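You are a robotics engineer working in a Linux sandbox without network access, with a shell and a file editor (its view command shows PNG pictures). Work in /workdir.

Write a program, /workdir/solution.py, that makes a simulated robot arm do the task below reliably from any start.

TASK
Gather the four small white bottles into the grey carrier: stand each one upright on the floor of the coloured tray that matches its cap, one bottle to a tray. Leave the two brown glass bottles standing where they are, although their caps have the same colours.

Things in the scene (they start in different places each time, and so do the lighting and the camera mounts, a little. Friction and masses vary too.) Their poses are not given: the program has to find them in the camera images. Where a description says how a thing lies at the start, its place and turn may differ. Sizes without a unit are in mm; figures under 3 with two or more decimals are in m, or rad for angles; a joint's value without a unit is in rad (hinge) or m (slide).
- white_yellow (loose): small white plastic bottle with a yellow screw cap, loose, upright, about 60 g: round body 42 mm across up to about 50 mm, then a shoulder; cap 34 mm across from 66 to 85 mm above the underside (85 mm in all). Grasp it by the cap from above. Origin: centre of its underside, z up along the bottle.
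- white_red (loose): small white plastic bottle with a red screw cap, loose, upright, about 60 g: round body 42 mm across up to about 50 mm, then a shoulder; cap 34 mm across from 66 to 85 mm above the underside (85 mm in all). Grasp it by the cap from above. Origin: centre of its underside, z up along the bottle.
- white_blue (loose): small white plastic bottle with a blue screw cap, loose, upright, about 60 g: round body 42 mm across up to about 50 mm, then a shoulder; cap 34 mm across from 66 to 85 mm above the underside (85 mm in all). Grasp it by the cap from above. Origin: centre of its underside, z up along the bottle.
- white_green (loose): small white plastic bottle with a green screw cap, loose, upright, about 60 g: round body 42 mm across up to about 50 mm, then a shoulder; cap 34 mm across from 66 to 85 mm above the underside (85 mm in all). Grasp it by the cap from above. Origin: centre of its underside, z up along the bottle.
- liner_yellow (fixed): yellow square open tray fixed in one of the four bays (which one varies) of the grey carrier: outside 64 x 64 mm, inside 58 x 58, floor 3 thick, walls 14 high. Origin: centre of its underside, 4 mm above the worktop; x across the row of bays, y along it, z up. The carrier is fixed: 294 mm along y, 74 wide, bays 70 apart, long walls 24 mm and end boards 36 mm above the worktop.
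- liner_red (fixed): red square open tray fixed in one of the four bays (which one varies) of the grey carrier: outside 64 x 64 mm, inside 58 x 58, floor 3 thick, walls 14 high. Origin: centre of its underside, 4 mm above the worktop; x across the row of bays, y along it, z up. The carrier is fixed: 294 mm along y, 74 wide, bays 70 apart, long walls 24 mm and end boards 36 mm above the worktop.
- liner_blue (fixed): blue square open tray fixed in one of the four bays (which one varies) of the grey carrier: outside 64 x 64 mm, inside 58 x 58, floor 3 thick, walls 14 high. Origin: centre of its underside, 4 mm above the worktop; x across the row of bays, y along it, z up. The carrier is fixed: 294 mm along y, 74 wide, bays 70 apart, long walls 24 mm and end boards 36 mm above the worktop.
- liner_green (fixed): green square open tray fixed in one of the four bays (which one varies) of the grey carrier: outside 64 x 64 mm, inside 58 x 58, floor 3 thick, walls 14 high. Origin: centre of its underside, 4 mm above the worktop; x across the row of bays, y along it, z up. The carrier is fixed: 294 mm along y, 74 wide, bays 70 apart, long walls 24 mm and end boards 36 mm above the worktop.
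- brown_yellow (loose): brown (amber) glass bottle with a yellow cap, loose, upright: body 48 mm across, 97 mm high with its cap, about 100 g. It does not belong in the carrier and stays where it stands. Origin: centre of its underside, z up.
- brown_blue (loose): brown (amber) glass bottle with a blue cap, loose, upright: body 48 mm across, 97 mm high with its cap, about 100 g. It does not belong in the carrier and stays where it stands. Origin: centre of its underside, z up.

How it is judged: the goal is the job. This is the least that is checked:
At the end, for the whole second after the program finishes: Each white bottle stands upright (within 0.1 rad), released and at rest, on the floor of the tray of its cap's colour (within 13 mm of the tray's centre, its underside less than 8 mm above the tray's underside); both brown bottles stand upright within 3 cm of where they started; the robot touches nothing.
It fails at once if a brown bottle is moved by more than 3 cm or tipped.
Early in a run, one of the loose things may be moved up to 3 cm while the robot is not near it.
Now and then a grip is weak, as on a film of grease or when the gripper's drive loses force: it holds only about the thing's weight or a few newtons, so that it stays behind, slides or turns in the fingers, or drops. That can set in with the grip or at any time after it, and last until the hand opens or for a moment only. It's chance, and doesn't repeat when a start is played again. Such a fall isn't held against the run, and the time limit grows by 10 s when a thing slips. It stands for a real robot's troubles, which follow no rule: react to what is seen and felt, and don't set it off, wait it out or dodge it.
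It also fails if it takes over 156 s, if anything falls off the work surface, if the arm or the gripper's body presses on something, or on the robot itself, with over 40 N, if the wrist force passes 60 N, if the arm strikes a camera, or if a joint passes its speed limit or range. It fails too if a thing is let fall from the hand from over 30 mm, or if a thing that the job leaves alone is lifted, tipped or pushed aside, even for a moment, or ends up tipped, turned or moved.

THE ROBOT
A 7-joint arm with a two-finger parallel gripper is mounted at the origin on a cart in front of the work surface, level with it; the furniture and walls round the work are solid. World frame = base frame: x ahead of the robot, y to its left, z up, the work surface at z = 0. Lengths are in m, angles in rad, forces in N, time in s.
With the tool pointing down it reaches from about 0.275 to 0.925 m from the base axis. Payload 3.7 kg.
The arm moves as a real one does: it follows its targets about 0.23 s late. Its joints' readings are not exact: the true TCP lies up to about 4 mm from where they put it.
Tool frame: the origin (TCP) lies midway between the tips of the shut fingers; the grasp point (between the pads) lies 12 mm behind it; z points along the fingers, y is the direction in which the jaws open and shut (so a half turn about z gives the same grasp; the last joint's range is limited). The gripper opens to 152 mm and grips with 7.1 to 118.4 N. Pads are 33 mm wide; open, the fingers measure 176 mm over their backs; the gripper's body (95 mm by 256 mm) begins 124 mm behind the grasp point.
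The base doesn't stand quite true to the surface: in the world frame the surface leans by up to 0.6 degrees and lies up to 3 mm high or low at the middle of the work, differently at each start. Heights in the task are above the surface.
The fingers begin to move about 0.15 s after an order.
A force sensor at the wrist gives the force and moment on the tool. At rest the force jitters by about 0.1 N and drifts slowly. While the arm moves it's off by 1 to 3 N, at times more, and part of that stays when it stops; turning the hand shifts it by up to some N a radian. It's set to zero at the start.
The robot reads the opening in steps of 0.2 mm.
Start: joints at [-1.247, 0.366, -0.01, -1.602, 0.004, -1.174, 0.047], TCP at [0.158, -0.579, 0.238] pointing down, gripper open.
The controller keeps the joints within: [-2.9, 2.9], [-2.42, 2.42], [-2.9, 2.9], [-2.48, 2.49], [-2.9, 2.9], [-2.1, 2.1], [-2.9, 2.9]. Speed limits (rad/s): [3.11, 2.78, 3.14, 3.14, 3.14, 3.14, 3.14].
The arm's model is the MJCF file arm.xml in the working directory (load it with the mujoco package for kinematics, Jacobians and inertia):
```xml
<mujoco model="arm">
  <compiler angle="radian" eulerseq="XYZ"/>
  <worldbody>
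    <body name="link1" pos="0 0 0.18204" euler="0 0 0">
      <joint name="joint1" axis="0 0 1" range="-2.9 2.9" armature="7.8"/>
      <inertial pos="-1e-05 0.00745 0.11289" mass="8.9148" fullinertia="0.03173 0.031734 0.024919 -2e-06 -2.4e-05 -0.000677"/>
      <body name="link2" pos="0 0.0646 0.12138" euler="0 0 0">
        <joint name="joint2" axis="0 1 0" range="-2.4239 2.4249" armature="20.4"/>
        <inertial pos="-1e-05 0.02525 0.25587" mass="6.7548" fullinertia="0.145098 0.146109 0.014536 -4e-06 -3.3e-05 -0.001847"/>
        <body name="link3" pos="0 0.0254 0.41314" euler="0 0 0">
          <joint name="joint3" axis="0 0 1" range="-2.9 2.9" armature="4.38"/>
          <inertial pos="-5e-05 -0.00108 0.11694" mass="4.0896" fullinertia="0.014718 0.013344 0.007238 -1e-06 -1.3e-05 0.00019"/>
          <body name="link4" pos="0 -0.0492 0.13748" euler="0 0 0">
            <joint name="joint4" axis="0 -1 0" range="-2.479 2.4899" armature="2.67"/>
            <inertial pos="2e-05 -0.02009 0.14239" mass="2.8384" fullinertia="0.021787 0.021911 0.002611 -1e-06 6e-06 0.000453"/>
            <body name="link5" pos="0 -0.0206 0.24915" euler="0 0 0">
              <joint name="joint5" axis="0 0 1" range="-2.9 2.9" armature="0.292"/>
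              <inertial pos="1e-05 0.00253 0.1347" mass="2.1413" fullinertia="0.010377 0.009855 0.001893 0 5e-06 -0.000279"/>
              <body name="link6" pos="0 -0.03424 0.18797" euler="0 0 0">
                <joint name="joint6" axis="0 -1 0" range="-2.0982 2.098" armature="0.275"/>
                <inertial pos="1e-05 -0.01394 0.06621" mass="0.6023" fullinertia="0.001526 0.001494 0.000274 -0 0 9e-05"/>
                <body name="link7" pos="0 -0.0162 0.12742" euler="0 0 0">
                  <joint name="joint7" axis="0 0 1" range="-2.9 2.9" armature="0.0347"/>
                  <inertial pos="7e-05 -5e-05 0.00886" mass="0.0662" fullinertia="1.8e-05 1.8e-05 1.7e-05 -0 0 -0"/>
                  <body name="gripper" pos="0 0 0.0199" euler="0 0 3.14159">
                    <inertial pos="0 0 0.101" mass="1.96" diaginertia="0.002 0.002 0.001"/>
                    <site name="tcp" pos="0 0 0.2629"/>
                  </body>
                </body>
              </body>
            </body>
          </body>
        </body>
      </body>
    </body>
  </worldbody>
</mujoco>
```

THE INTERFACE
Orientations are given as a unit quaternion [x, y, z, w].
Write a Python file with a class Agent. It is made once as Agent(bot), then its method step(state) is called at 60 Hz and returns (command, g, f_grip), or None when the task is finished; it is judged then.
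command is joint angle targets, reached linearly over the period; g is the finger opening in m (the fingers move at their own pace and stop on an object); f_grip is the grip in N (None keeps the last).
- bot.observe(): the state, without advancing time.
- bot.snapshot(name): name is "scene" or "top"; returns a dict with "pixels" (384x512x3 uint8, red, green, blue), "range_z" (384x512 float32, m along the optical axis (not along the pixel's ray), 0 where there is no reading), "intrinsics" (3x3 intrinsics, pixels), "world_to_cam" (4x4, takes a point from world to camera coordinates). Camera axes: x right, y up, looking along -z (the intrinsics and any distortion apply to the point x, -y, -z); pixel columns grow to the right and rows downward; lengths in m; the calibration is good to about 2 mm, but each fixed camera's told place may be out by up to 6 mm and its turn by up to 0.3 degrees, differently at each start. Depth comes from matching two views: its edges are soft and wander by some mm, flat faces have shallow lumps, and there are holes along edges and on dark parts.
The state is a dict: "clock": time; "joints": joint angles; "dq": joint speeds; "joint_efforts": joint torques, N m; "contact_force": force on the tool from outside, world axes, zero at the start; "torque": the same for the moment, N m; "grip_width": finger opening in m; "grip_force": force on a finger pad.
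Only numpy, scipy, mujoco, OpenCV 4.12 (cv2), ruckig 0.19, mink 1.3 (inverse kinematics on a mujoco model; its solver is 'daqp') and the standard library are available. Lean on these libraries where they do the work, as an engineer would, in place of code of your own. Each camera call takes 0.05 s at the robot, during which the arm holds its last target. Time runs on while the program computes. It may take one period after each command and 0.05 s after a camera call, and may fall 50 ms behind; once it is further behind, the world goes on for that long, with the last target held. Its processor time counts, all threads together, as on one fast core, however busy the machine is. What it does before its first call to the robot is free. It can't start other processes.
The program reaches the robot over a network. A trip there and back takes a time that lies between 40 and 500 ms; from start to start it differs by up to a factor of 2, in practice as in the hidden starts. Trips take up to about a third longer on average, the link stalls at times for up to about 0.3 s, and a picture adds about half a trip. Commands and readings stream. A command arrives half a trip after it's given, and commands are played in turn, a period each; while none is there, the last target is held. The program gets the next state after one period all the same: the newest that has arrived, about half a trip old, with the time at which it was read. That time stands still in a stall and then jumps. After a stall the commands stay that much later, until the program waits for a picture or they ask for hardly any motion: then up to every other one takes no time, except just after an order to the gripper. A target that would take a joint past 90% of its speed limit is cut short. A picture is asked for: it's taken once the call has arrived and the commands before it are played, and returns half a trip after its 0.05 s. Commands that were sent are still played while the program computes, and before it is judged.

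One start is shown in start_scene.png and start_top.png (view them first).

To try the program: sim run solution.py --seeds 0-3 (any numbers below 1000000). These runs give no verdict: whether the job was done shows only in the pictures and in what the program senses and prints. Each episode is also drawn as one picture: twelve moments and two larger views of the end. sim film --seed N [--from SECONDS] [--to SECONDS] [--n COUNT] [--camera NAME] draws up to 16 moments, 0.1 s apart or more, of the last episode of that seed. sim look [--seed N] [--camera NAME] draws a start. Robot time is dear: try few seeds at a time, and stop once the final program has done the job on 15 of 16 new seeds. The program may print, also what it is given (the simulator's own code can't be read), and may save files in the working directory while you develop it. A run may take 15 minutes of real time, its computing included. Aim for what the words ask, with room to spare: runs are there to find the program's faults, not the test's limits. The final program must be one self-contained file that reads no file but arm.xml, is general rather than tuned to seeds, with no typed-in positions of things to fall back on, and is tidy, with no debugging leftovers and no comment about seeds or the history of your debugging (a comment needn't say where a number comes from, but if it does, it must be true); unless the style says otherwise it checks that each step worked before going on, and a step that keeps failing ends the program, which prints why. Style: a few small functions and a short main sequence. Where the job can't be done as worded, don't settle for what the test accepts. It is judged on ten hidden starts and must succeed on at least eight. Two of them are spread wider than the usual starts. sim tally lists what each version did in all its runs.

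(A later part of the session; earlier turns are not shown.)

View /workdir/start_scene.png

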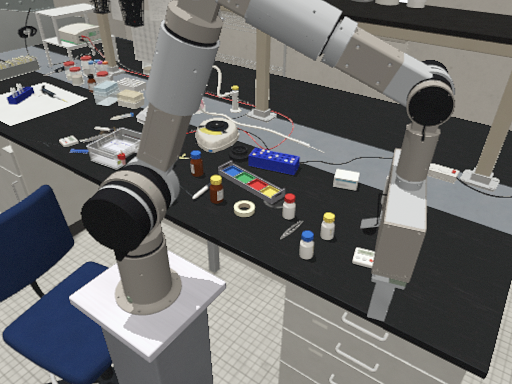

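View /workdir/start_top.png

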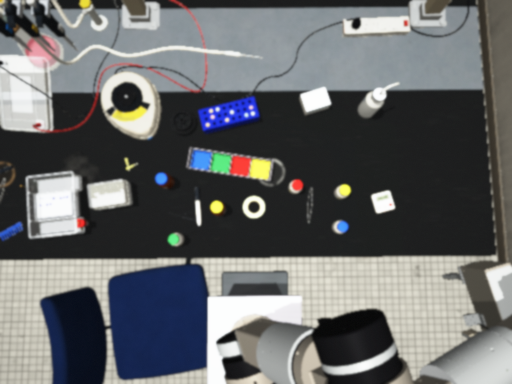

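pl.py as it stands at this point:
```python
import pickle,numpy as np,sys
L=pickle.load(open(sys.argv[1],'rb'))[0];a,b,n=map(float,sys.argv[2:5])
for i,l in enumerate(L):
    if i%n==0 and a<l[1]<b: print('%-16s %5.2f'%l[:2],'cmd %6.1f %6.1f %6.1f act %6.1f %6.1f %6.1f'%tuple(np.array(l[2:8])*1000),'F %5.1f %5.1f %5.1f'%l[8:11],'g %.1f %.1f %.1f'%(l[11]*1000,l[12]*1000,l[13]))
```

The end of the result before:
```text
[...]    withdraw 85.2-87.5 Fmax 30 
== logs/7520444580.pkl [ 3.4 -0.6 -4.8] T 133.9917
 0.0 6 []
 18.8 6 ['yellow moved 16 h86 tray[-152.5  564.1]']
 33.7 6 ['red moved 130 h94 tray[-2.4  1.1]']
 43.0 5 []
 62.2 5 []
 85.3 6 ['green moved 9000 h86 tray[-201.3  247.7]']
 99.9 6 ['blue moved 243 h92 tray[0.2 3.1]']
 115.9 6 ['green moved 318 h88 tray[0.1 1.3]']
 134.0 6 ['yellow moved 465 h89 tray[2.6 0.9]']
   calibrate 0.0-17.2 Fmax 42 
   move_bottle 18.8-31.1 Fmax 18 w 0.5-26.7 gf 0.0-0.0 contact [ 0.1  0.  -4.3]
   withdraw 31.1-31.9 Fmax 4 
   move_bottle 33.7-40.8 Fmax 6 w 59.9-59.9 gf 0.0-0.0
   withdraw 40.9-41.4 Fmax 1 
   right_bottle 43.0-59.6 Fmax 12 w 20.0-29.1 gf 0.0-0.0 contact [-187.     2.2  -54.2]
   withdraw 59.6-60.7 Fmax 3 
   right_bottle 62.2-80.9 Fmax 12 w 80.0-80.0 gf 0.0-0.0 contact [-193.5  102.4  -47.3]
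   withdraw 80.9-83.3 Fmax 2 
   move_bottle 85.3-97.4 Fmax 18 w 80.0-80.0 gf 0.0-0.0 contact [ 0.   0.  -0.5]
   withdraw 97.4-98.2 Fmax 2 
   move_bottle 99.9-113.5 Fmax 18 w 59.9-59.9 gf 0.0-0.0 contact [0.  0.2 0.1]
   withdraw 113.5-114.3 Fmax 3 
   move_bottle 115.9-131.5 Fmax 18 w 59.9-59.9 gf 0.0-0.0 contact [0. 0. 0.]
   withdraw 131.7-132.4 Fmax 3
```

```bash
cd /workdir; cp logs/7438518609.pkl s23.pkl; python pl.py s23.pkl 4 31 12 | cut -c1-140; cat > vs.py <<'E'
import pickle,cv2,numpy as np,sys
sh=[r for _,n,r in pickle.load(open(sys.argv[1],'rb'))[1] if n=='top']
ims=[cv2.resize(t['pixels'][115:255,130:380,::-1],None,fx=3,fy=3,interpolation=cv2.INTER_CUBIC) for t in sh]
if len(ims)%2: ims.append(ims[0]*0)
cv2.imwrite('a.png',np.vstack([np.hstack(ims[i:i+2]) for i in range(0,len(ims),2)]))
E
python vs.py s23.pkl; sim film --seed 23 --from 26 --to 32 --n 12
```

View /workdir/a.png

```text
calibrate.feel_down  4.18 cmd  635.3  -66.6   24.5 act  635.3  -66.5   26.7 F  -0.9   1.5   0.7 g 0.0 0.5 0.0
calibrate.feel_down  4.38 cmd  635.3  -66.6   23.3 act  635.3  -66.5   25.5 F  -1.4   1.2   0.2 g 0.0 0.5 0.0
calibrate.feel_down  4.59 cmd  635.3  -66.6   22.1 act  635.3  -66.5   24.3 F  -0.7   1.6   0.2 g 0.0 0.5 0.0
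calibrate.feel_down  4.78 cmd  635.3  -66.6   20.9 act  635.3  -66.5   23.1 F  -1.3   1.2   0.3 g 0.0 0.5 0.0
calibrate.feel_down  4.99 cmd  635.3  -66.6   19.7 act  635.3  -66.5   21.9 F  -1.0   1.6   0.3 g 0.0 0.5 0.0
calibrate.feel_down  5.18 cmd  635.3  -66.6   18.5 act  635.3  -66.5   20.8 F  -1.1   1.3   0.3 g 0.0 0.5 0.0
calibrate.feel_down  5.38 cmd  635.3  -66.6   17.3 act  635.3  -66.5   19.6 F  -1.3   1.4   0.0 g 0.0 0.5 0.0
calibrate.feel_down  5.59 cmd  635.3  -66.6   16.1 act  635.3  -66.5   18.4 F  -1.4   1.4   0.0 g 0.0 0.5 0.0
calibrate.feel_down  5.77 cmd  635.3  -66.6   14.9 act  635.3  -66.5   17.3 F  -1.4   2.0   0.3 g 0.0 0.5 0.0
calibrate.feel_down  5.97 cmd  635.3  -66.6   13.7 act  635.3  -66.5   16.1 F  -1.4   1.8   0.2 g 0.0 0.5 0.0
calibrate.feel_down  6.19 cmd  635.3  -66.6   12.5 act  635.3  -66.5   14.8 F  -1.4   1.0   0.2 g 0.0 0.5 0.0
calibrate.feel_down  6.39 cmd  635.3  -66.6   11.3 act  635.3  -66.5   13.6 F  -0.8   0.9   0.4 g 0.0 0.5 0.0
calibrate.feel_down  6.59 cmd  635.3  -66.6   10.1 act  635.3  -66.5   12.4 F  -1.0   0.5   0.2 g 0.0 0.5 0.0
calibrate.feel_down  6.79 cmd  635.3  -66.6    8.9 act  635.3  -66.5   11.2 F  -1.3   0.8   0.2 g 0.0 0.5 0.0
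calibrate.rise.line  6.97 cmd  635.3  -66.6   13.5 act  635.3  -66.5   11.0 F  -3.4   2.0  12.9 g 0.0 0.5 6.6
calibrate.rise.line  7.06 cmd  635.3  -66.6   20.7 act  635.3  -66.5   11.0 F  -5.5   2.5  15.0 g 0.0 0.5 7.6
calibrate.feel_walls.line  7.38 cmd  635.3  -66.6   17.9 act  635.3  -66.5   11.0 F  -5.4   2.5  14.5 g 0.0 0.5 7.4
calibrate.feel_walls.settle  7.59 cmd  635.3  -66.6   16.0 act  635.3  -66.5   11.0 F   1.5   1.1   9.0 g 0.0 0.5 4.6
calibrate.feel_walls.settle  7.79 cmd  635.3  -66.6   16.0 act  634.7  -66.7   11.0 F   4.1   2.3   6.2 g 0.0 0.5 3.0
calibrate.feel_walls.settle  7.97 cmd  635.3  -66.6   16.0 act  634.7  -66.7   11.0 F   4.0   2.4   6.3 g 0.0 0.5 3.0
calibrate.feel_walls.settle  8.18 cmd  635.3  -66.6   16.0 act  634.7  -66.7   11.0 F   4.0   2.3   6.3 g 0.0 0.5 3.0
calibrate.feel_walls.settle  8.39 cmd  635.3  -66.6   16.0 act  634.7  -66.7   11.0 F   4.1   2.3   6.2 g 0.0 0.5 3.0
calibrate.feel_walls.settle  8.58 cmd  635.3  -66.6   16.0 act  634.7  -66.7   11.0 F   4.1   2.5   6.2 g 0.0 0.5 3.0
calibrate.feel_walls.settle  8.79 cmd  635.3  -66.6   16.0 act  634.7  -66.7   11.0 F   4.0   2.5   6.2 g 0.0 0.5 3.0
calibrate.feel_walls.settle  8.97 cmd  635.3  -66.6   16.0 act  634.7  -66.7   11.0 F   4.2   2.3   6.4 g 0.0 0.5 3.0
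calibrate.feel_walls.settle  9.19 cmd  635.3  -66.6   16.0 act  634.7  -66.7   11.0 F   4.0   2.5   6.1 g 0.0 0.5 3.0
calibrate.feel_walls.settle  9.38 cmd  635.3  -66.6   16.0 act  634.7  -66.7   11.0 F   4.1   2.3   6.4 g 0.0 0.5 3.0
calibrate.feel_walls.jaws  9.59 cmd  635.3  -66.6   16.0 act  634.7  -66.7   11.0 F   4.2   2.3   5.9 g 2.0 0.5 3.0
calibrate.feel_walls.jaws  9.77 cmd  635.3  -66.6   16.0 act  634.7  -66.7   11.0 F   4.2   2.4   6.1 g 10.8 0.5 3.0
calibrate.feel_walls.jaws  9.98 cmd  635.3  -66.6   16.0 act  634.6  -66.2   11.0 F  -0.4  10.4  13.2 g 19.7 4.6 6.7
calibrate.feel_walls.jaws 10.19 cmd  635.3  -66.6   16.0 act  635.0  -63.6   10.9 F  -2.7  15.9  27.8 g 28.5 10.0 13.8
calibrate.feel_walls.jaws 10.39 cmd  635.3  -66.6   16.0 act  635.1  -63.4   11.0 F  -2.3  16.0  27.4 g 37.4 10.5 13.7
calibrate.feel_walls.jaws 10.59 cmd  635.3  -66.6   16.0 act  635.1  -63.4   11.0 F  -2.5  16.1  27.5 g 44.0 10.5 13.7
calibrate.feel_walls.wait 10.78 cmd  635.3  -66.6   16.0 act  635.1  -63.4   11.0 F  -2.5  16.0  27.4 g 0.0 10.5 13.7
calibrate.feel_walls.rise 10.99 cmd  635.3  -66.6   16.0 act  635.1  -63.4   10.9 F  -2.3  16.0  27.4 g 0.0 10.5 13.7
calibrate.feel_walls.rise 11.17 cmd  635.3  -66.6   24.6 act  634.9  -64.6   11.0 F  -3.7  -9.5  19.5 g 0.0 7.8 9.4
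calibrate.feel_walls.rise 11.39 cmd  635.3  -66.6   43.4 act  634.9  -65.0   11.0 F   0.3  -4.5   9.8 g 0.0 0.5 4.7
calibrate.swing  11.59 cmd  635.3  -66.6   46.0 act  628.6  -64.5   18.7 F  -2.0  -0.1  -1.3 g 0.0 0.5 0.0
calibrate.swing  11.78 cmd  635.4  -65.9   46.3 act  634.1  -64.8   38.6 F  -0.7   1.0   2.1 g 0.0 0.5 0.0
calibrate.swing  11.97 cmd  635.9  -63.6   47.0 act  635.4  -64.5   44.8 F  -1.5   1.2   0.1 g 0.0 0.5 0.0
calibrate.swing  12.18 cmd  636.5  -59.9   48.2 act  635.2  -64.2   45.4 F  -1.9   1.0  -1.2 g 0.0 0.5 0.0
calibrate.swing  12.39 cmd  637.2  -55.9   49.5 act  635.4  -64.2   46.2 F  -1.8   0.2   0.6 g 0.0 0.5 0.0
calibrate.swing  12.59 cmd  637.7  -52.8   50.5 act  635.9  -61.8   47.4 F  -1.8   0.5   0.2 g 0.0 0.5 0.0
calibrate.swing  12.78 cmd  638.0  -51.3   51.0 act  636.6  -58.3   48.6 F  -3.0  -1.0   1.2 g 0.0 0.5 0.0
calibrate.feel_walls.line 12.99 cmd  638.0  -51.1   50.9 act  637.1  -55.2   49.6 F  -2.8   0.5  -0.0 g 0.0 0.5 0.0
calibrate.feel_walls.line 13.17 cmd  638.0  -51.1   42.2 act  637.3  -54.1   49.9 F  -2.7   0.2  -0.1 g 0.0 0.5 0.0
calibrate.feel_walls.line 13.38 cmd  638.0  -51.1   30.2 act  637.5  -53.2   50.2 F  -3.5  -0.1   0.0 g 0.0 0.5 0.0
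calibrate.feel_walls.line 13.59 cmd  638.0  -51.1   18.5 act  637.6  -52.0   50.3 F  -4.0  -0.3  -0.7 g 0.0 0.5 0.0
calibrate.feel_walls.settle 13.78 cmd  638.0  -51.1   16.0 act  644.4  -51.4   45.1 F  -1.7  -0.4   1.3 g 0.0 0.5 0.0
calibrate.feel_walls.settle 13.98 cmd  638.0  -51.1   16.0 act  640.1  -51.1   27.9 F  -2.2   0.2   0.2 g 0.0 0.5 0.0
calibrate.feel_walls.settle 14.19 cmd  638.0  -51.1   16.0 act  638.6  -52.1   18.5 F  -3.1  -1.7  -0.9 g 0.0 0.5 0.0
calibrate.feel_walls.jaws 14.38 cmd  638.0  -51.1   16.0 act  638.1  -51.9   16.6 F  -3.0  -0.1  -0.3 g 7.1 0.5 0.1
calibrate.feel_walls.jaws 14.59 cmd  638.0  -51.1   16.0 act  638.0  -51.9   16.3 F  -2.9   0.2  -0.0 g 16.0 1.6 0.0
calibrate.feel_walls.jaws 14.77 cmd  638.0  -51.1   16.0 act  637.8  -51.9   16.2 F  -2.9   0.2  -0.2 g 24.8 8.7 0.1
calibrate.feel_walls.jaws 14.98 cmd  638.0  -51.1   16.0 act  637.7  -51.9   16.1 F  -3.0  -0.2   0.1 g 33.7 18.3 0.2
calibrate.feel_walls.jaws 15.19 cmd  638.0  -51.1   16.0 act  637.7  -51.9   16.1 F  -3.1  -0.3  -0.1 g 42.5 26.7 0.3
calibrate.feel_walls.jaws 15.38 cmd  638.0  -51.1   16.0 act  638.1  -52.0   16.1 F  -0.1  -2.3  -0.4 g 44.0 35.3 2.9
calibrate.feel_walls.wait 15.58 cmd  638.0  -51.1   16.0 act  638.2  -52.0   16.1 F  -3.2  -1.9   3.3 g 0.0 35.5 8.5
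calibrate.feel_walls.wait 15.78 cmd  638.0  -51.1   16.0 act  638.2  -52.0   16.1 F  -3.4  -1.9   3.2 g 0.0 35.5 8.5
calibrate.feel_walls.rise 15.97 cmd  638.0  -51.1   23.0 act  638.7  -52.0   16.1 F   0.6  -4.9  -0.1 g 0.0 15.6 2.3
calibrate.feel_walls.rise 16.19 cmd  638.0  -51.1   42.4 act  640.5  -52.2   16.2 F   5.3 -11.5   0.1 g 0.0 0.5 5.1
calibrate.line   16.39 cmd  635.0  -66.5   45.5 act  632.0  -66.8   17.1 F  -4.4   0.1  -1.5 g 0.0 0.5 0.0
calibrate.line   16.58 cmd  635.0  -66.5   56.1 act  630.6  -65.8   33.4 F  -3.3  -0.1   0.3 g 0.0 0.5 0.0
calibrate.line   16.78 cmd  635.1  -66.6   92.9 act  634.0  -65.9   44.6 F  -1.9  -0.4  -0.6 g 0.0 0.5 0.0
calibrate.line   16.98 cmd  635.2  -66.6  133.1 act  633.9  -65.9   61.5 F  -2.9   0.5  -1.1 g 0.0 0.5 0.0
calibrate.line   17.19 cmd  635.3  -66.6  148.2 act  635.5  -66.0  100.7 F  -3.2  -0.7   0.3 g 0.0 0.5 0.0
look.swing       17.38 cmd  634.9  -70.0  148.9 act  636.4  -66.0  133.5 F  -2.3   0.8   0.8 g 0.0 0.5 0.0
look.swing       17.58 cmd  626.5 -119.0  154.6 act  635.7  -66.0  145.8 F  -2.0   0.1   0.4 g 0.0 0.5 0.0
look.swing       17.78 cmd  593.1 -227.4  167.9 act  633.8  -73.1  148.4 F  -1.2   4.0  -0.7 g 0.0 0.5 0.0
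look.swing       17.99 cmd  513.7 -366.5  186.6 act  622.6 -133.7  156.1 F  -0.3   2.1  -1.2 g 0.0 0.5 0.0
look.swing       18.19 cmd  399.2 -481.7  205.5 act  588.4 -238.1  169.1 F   2.8   2.2  -0.9 g 0.0 0.5 0.0
look.swing       18.39 cmd  271.6 -556.9  222.9 act  512.3 -368.8  186.8 F  -0.8   1.4   0.6 g 0.0 0.5 0.0
look.swing       18.58 cmd  185.0 -586.7  233.5 act  405.1 -477.8  204.8 F   1.8  -1.7  -1.3 g 0.0 0.5 0.0
look.swing       18.79 cmd  155.0 -593.7  237.1 act  279.1 -553.9  222.0 F  -2.8  -3.1   1.0 g 0.0 0.5 0.0
move_bottle.swing 19.37 cmd  154.6 -593.8  237.2 act  159.4 -592.6  236.6 F  -0.1   0.7  -0.2 g 100.0 0.5 0.0
move_bottle.swing 19.57 cmd  174.9 -582.9  234.0 act  156.6 -593.3  236.9 F   0.2  -0.1   0.1 g 100.0 0.5 0.0
move_bottle.swing 19.75 cmd  242.3 -538.3  222.7 act  156.1 -593.4  237.4 F  -0.9  -0.3  -0.5 g 100.0 17.8 0.0
move_bottle.swing 19.95 cmd  335.6 -444.9  203.6 act  181.0 -580.8  235.3 F  -1.5  -1.4   0.9 g 100.0 62.2 0.0
move_bottle.swing 20.15 cmd  404.5 -322.3  182.4 act  250.2 -533.4  223.2 F  -2.9  -0.4   0.0 g 100.0 98.1 0.0
move_bottle.swing 20.35 cmd  432.4 -202.9  163.1 act  339.3 -441.7  204.8 F   1.4  -3.7  -0.5 g 100.0 100.0 0.0
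move_bottle.swing 20.54 cmd  432.7 -129.8  151.2 act  403.5 -327.5  185.3 F   2.1   0.5   3.1 g 100.0 100.0 0.0
move_bottle.swing 20.77 cmd  429.8 -105.3  147.1 act  433.4 -202.2  165.5 F   0.7   6.6   1.0 g 100.0 100.0 0.0
move_bottle.settle 20.96 cmd  429.8 -104.8  147.1 act  434.0 -137.8  155.2 F  -0.4   3.4   1.0 g 100.0 100.0 0.0
move_bottle.line 21.17 cmd  429.8 -104.8  147.0 act  431.5 -112.6  150.2 F  -1.3   1.8  -0.2 g 100.0 100.0 0.0
move_bottle.line 21.35 cmd  429.8 -104.8  136.6 act  430.2 -106.7  147.8 F  -0.9   0.4   0.2 g 100.0 100.0 0.0
move_bottle.line 21.57 cmd  429.8 -104.8  112.8 act  430.3 -105.6  146.5 F  -1.1   1.2  -0.1 g 100.0 100.0 0.0
move_bottle.line 21.75 cmd  429.8 -104.8   88.8 act  431.8 -105.3  137.6 F  -1.0   0.7   0.9 g 100.0 100.0 0.0
move_bottle.line 21.95 cmd  429.8 -104.8   69.7 act  430.4 -104.9  112.6 F  -1.1   0.2  -0.3 g 100.0 100.0 0.0
move_bottle.settle 22.15 cmd  429.8 -104.8   68.1 act  429.8 -104.8   88.2 F  -1.9   1.5   0.6 g 100.0 100.0 0.0
move_bottle.settle 22.35 cmd  429.8 -104.8   68.1 act  429.2 -104.7   72.2 F  -0.5   1.7  -0.6 g 100.0 100.0 0.0
move_bottle.close_on.jaws 22.57 cmd  429.8 -104.8   68.1 act  429.9 -104.8   69.0 F  -1.2   1.3   0.1 g 90.8 100.0 0.0
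move_bottle.close_on.jaws 22.76 cmd  429.8 -104.8   68.1 act  430.0 -104.8   68.6 F  -1.5   1.1  -0.2 g 75.1 99.9 0.0
move_bottle.close_on.jaws 22.96 cmd  429.8 -104.8   68.1 act  429.9 -104.8   68.2 F  -1.3   1.3  -0.1 g 59.3 86.7 0.0
move_bottle.close_on.jaws 23.17 cmd  429.8 -104.8   68.1 act  429.8 -104.8   68.1 F  -1.2   1.2  -0.1 g 43.6 74.6 0.0
move_bottle.close_on.jaws 23.36 cmd  429.8 -104.8   68.1 act  429.8 -104.8   68.1 F  -1.0   1.1   0.0 g 27.9 59.8 0.0
move_bottle.close_on.jaws 23.56 cmd  429.8 -104.8   68.1 act  429.8 -104.8   68.1 F  -1.3   1.3   0.2 g 20.0 44.0 0.1
move_bottle.close_on.jaws 23.76 cmd  429.8 -104.8   68.1 act  429.8 -104.8   68.1 F  -1.0   1.2  -0.4 g 20.0 33.7 15.0
move_bottle.line 23.96 cmd  429.8 -104.8   73.6 act  429.8 -104.8   68.1 F  -0.9   1.4  -0.5 g 20.0 33.7 15.0
move_bottle.line 24.16 cmd  429.8 -104.8  101.3 act  429.8 -104.8   68.1 F  -1.0   1.4  -0.3 g 20.0 33.7 15.0
move_bottle.line 24.36 cmd  429.8 -104.8  124.0 act  425.9 -104.3   68.9 F   0.6   0.7  -2.5 g 20.0 33.7 15.0
move_bottle.line 24.57 cmd  430.0 -104.7  126.1 act  425.4 -104.2   93.5 F   0.2   0.9  -0.0 g 20.0 33.7 15.0
move_bottle.line 24.75 cmd  443.3  -98.2  126.1 act  427.4 -104.5  115.2 F  -1.5   1.2   0.1 g 20.0 33.7 15.0
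move_bottle.line 24.97 cmd  476.7  -81.7  126.3 act  430.7 -103.8  124.2 F  -1.7   0.5  -1.0 g 20.0 33.7 15.0
move_bottle.line 25.17 cmd  512.5  -64.0  126.5 act  449.0  -96.4  129.9 F  -2.6   0.7  -0.4 g 20.0 33.7 15.0
move_bottle.line 25.37 cmd  548.4  -46.4  126.6 act  479.6  -81.0  128.0 F  -2.0   2.0  -2.1 g 20.0 33.7 15.0
move_bottle.line 25.54 cmd  584.3  -28.7  126.8 act  510.0  -65.8  127.9 F  -1.3  -0.3  -1.0 g 20.0 33.7 15.0
move_bottle.line 25.76 cmd  620.1  -11.1  127.0 act  548.7  -46.5  128.1 F  -3.1   0.4   0.2 g 20.0 33.7 15.0
move_bottle.line 25.97 cmd  644.2    0.8  127.1 act  586.0  -27.9  128.3 F  -2.3   1.1  -2.0 g 20.0 33.7 15.0
move_bottle.set_down.settle 26.17 cmd  647.3    2.4  127.1 act  620.5  -10.7  128.3 F  -1.7   1.2  -1.5 g 20.0 33.7 15.0
move_bottle.set_down.settle 26.36 cmd  647.3    2.4  127.1 act  640.9   -0.1  127.4 F  -0.3   1.9  -0.4 g 20.0 33.7 15.0
move_bottle.set_down.line 26.55 cmd  647.3    2.4  122.9 act  646.0    2.1  127.5 F  -1.3   1.1  -0.6 g 20.0 33.7 15.0
move_bottle.set_down.line 26.77 cmd  647.3    2.4  104.7 act  647.0    2.2  127.5 F  -1.8   1.1  -0.5 g 20.0 33.7 15.0
move_bottle.set_down.feel_down 26.96 cmd  647.3    2.4  100.2 act  649.5    2.4  122.2 F  -1.3   1.2  -0.3 g 20.0 33.7 15.0
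move_bottle.set_down.feel_down 27.16 cmd  647.3    2.4  100.2 act  649.0    2.3  106.7 F  -2.2   0.9  -1.1 g 20.0 33.7 8.0
move_bottle.set_down.feel_down 27.37 cmd  647.3    2.4   99.8 act  647.7    2.2  101.3 F  -1.5   1.1  -0.8 g 20.0 33.7 8.0
move_bottle.set_down.feel_down 27.57 cmd  647.3    2.4   97.6 act  647.7    2.2  100.7 F  -1.5   1.3  -0.7 g 20.0 33.7 8.0
move_bottle.set_down.feel_down 27.76 cmd  647.3    2.4   95.4 act  647.7    2.2  100.1 F  -1.7   1.1  -0.0 g 20.0 33.7 8.0
move_bottle.set_down.feel_down 27.96 cmd  647.3    2.4   93.2 act  647.3    2.2   97.3 F  -1.3   1.2  -0.7 g 20.0 33.7 8.0
move_bottle.set_down.feel_down 28.17 cmd  647.3    2.4   91.0 act  647.3    2.9   95.1 F  -1.5   1.3  -1.0 g 20.0 33.7 8.0
move_bottle.set_down.feel_down 28.35 cmd  647.3    2.4   88.8 act  647.3    3.0   93.2 F  -1.0   1.2  -0.8 g 20.0 33.7 8.0
move_bottle.set_down.feel_down 28.57 cmd  647.3    2.4   86.6 act  647.3    3.0   90.8 F  -1.4   1.0  -0.8 g 20.0 33.7 8.0
move_bottle.set_down.feel_down 28.75 cmd  647.3    2.4   84.4 act  647.3    3.0   88.8 F  -1.5   0.9  -0.7 g 20.0 33.7 8.0
move_bottle.set_down.feel_down 28.97 cmd  647.3    2.4   82.2 act  647.3    3.0   86.4 F  -1.6   1.4  -0.7 g 20.0 33.7 8.0
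move_bottle.set_down.feel_down 29.15 cmd  647.3    2.4   80.0 act  647.5    3.0   84.5 F  -1.3   1.3   0.9 g 20.0 33.7 8.0
move_bottle.set_down.feel_down 29.37 cmd  647.3    2.4   77.8 act  647.4    3.0   82.1 F  -1.9   1.1   1.4 g 20.0 33.7 8.0
move_bottle.set_down.feel_down 29.56 cmd  647.3    2.4   75.6 act  647.4    3.0   79.9 F  -1.7   0.8   2.1 g 20.0 33.7 8.0
move_bottle.set_down.line 29.75 cmd  647.4    2.9   79.2 act  648.6    2.2   79.2 F  -1.9  -3.0  14.3 g 20.0 33.7 7.9
move_bottle.set_down.jaws 29.96 cmd  647.4    3.0   79.8 act  649.4    2.1   78.4 F  -2.0  -2.6  15.4 g 40.3 33.7 7.9
move_bottle.set_down.jaws 30.17 cmd  647.4    3.0   79.8 act  649.4    2.1   78.4 F  -2.1  -2.5  15.4 g 56.1 33.7 7.9
move_bottle.set_down.jaws 30.34 cmd  647.4    3.0   79.8 act  649.1    2.3   78.2 F  -2.2   0.6  -0.6 g 60.0 43.2 0.1
withdraw.line    30.55 cmd  647.4    3.0   79.8 act  647.9    2.2   78.2 F  -1.5   1.3   0.1 g 60.0 58.5 0.1
withdraw.line    30.77 cmd  647.4    3.0   88.6 act  647.1    2.2   78.2 F  -1.3   1.0   0.2 g 60.0 59.9 0.1
withdraw.line    30.96 cmd  647.4    3.0  120.3 act  646.0    2.1   78.2 F  -0.8   1.2   0.3 g 60.0 59.9 0.1
picture: /workdir/pics/part_1_23.png
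```

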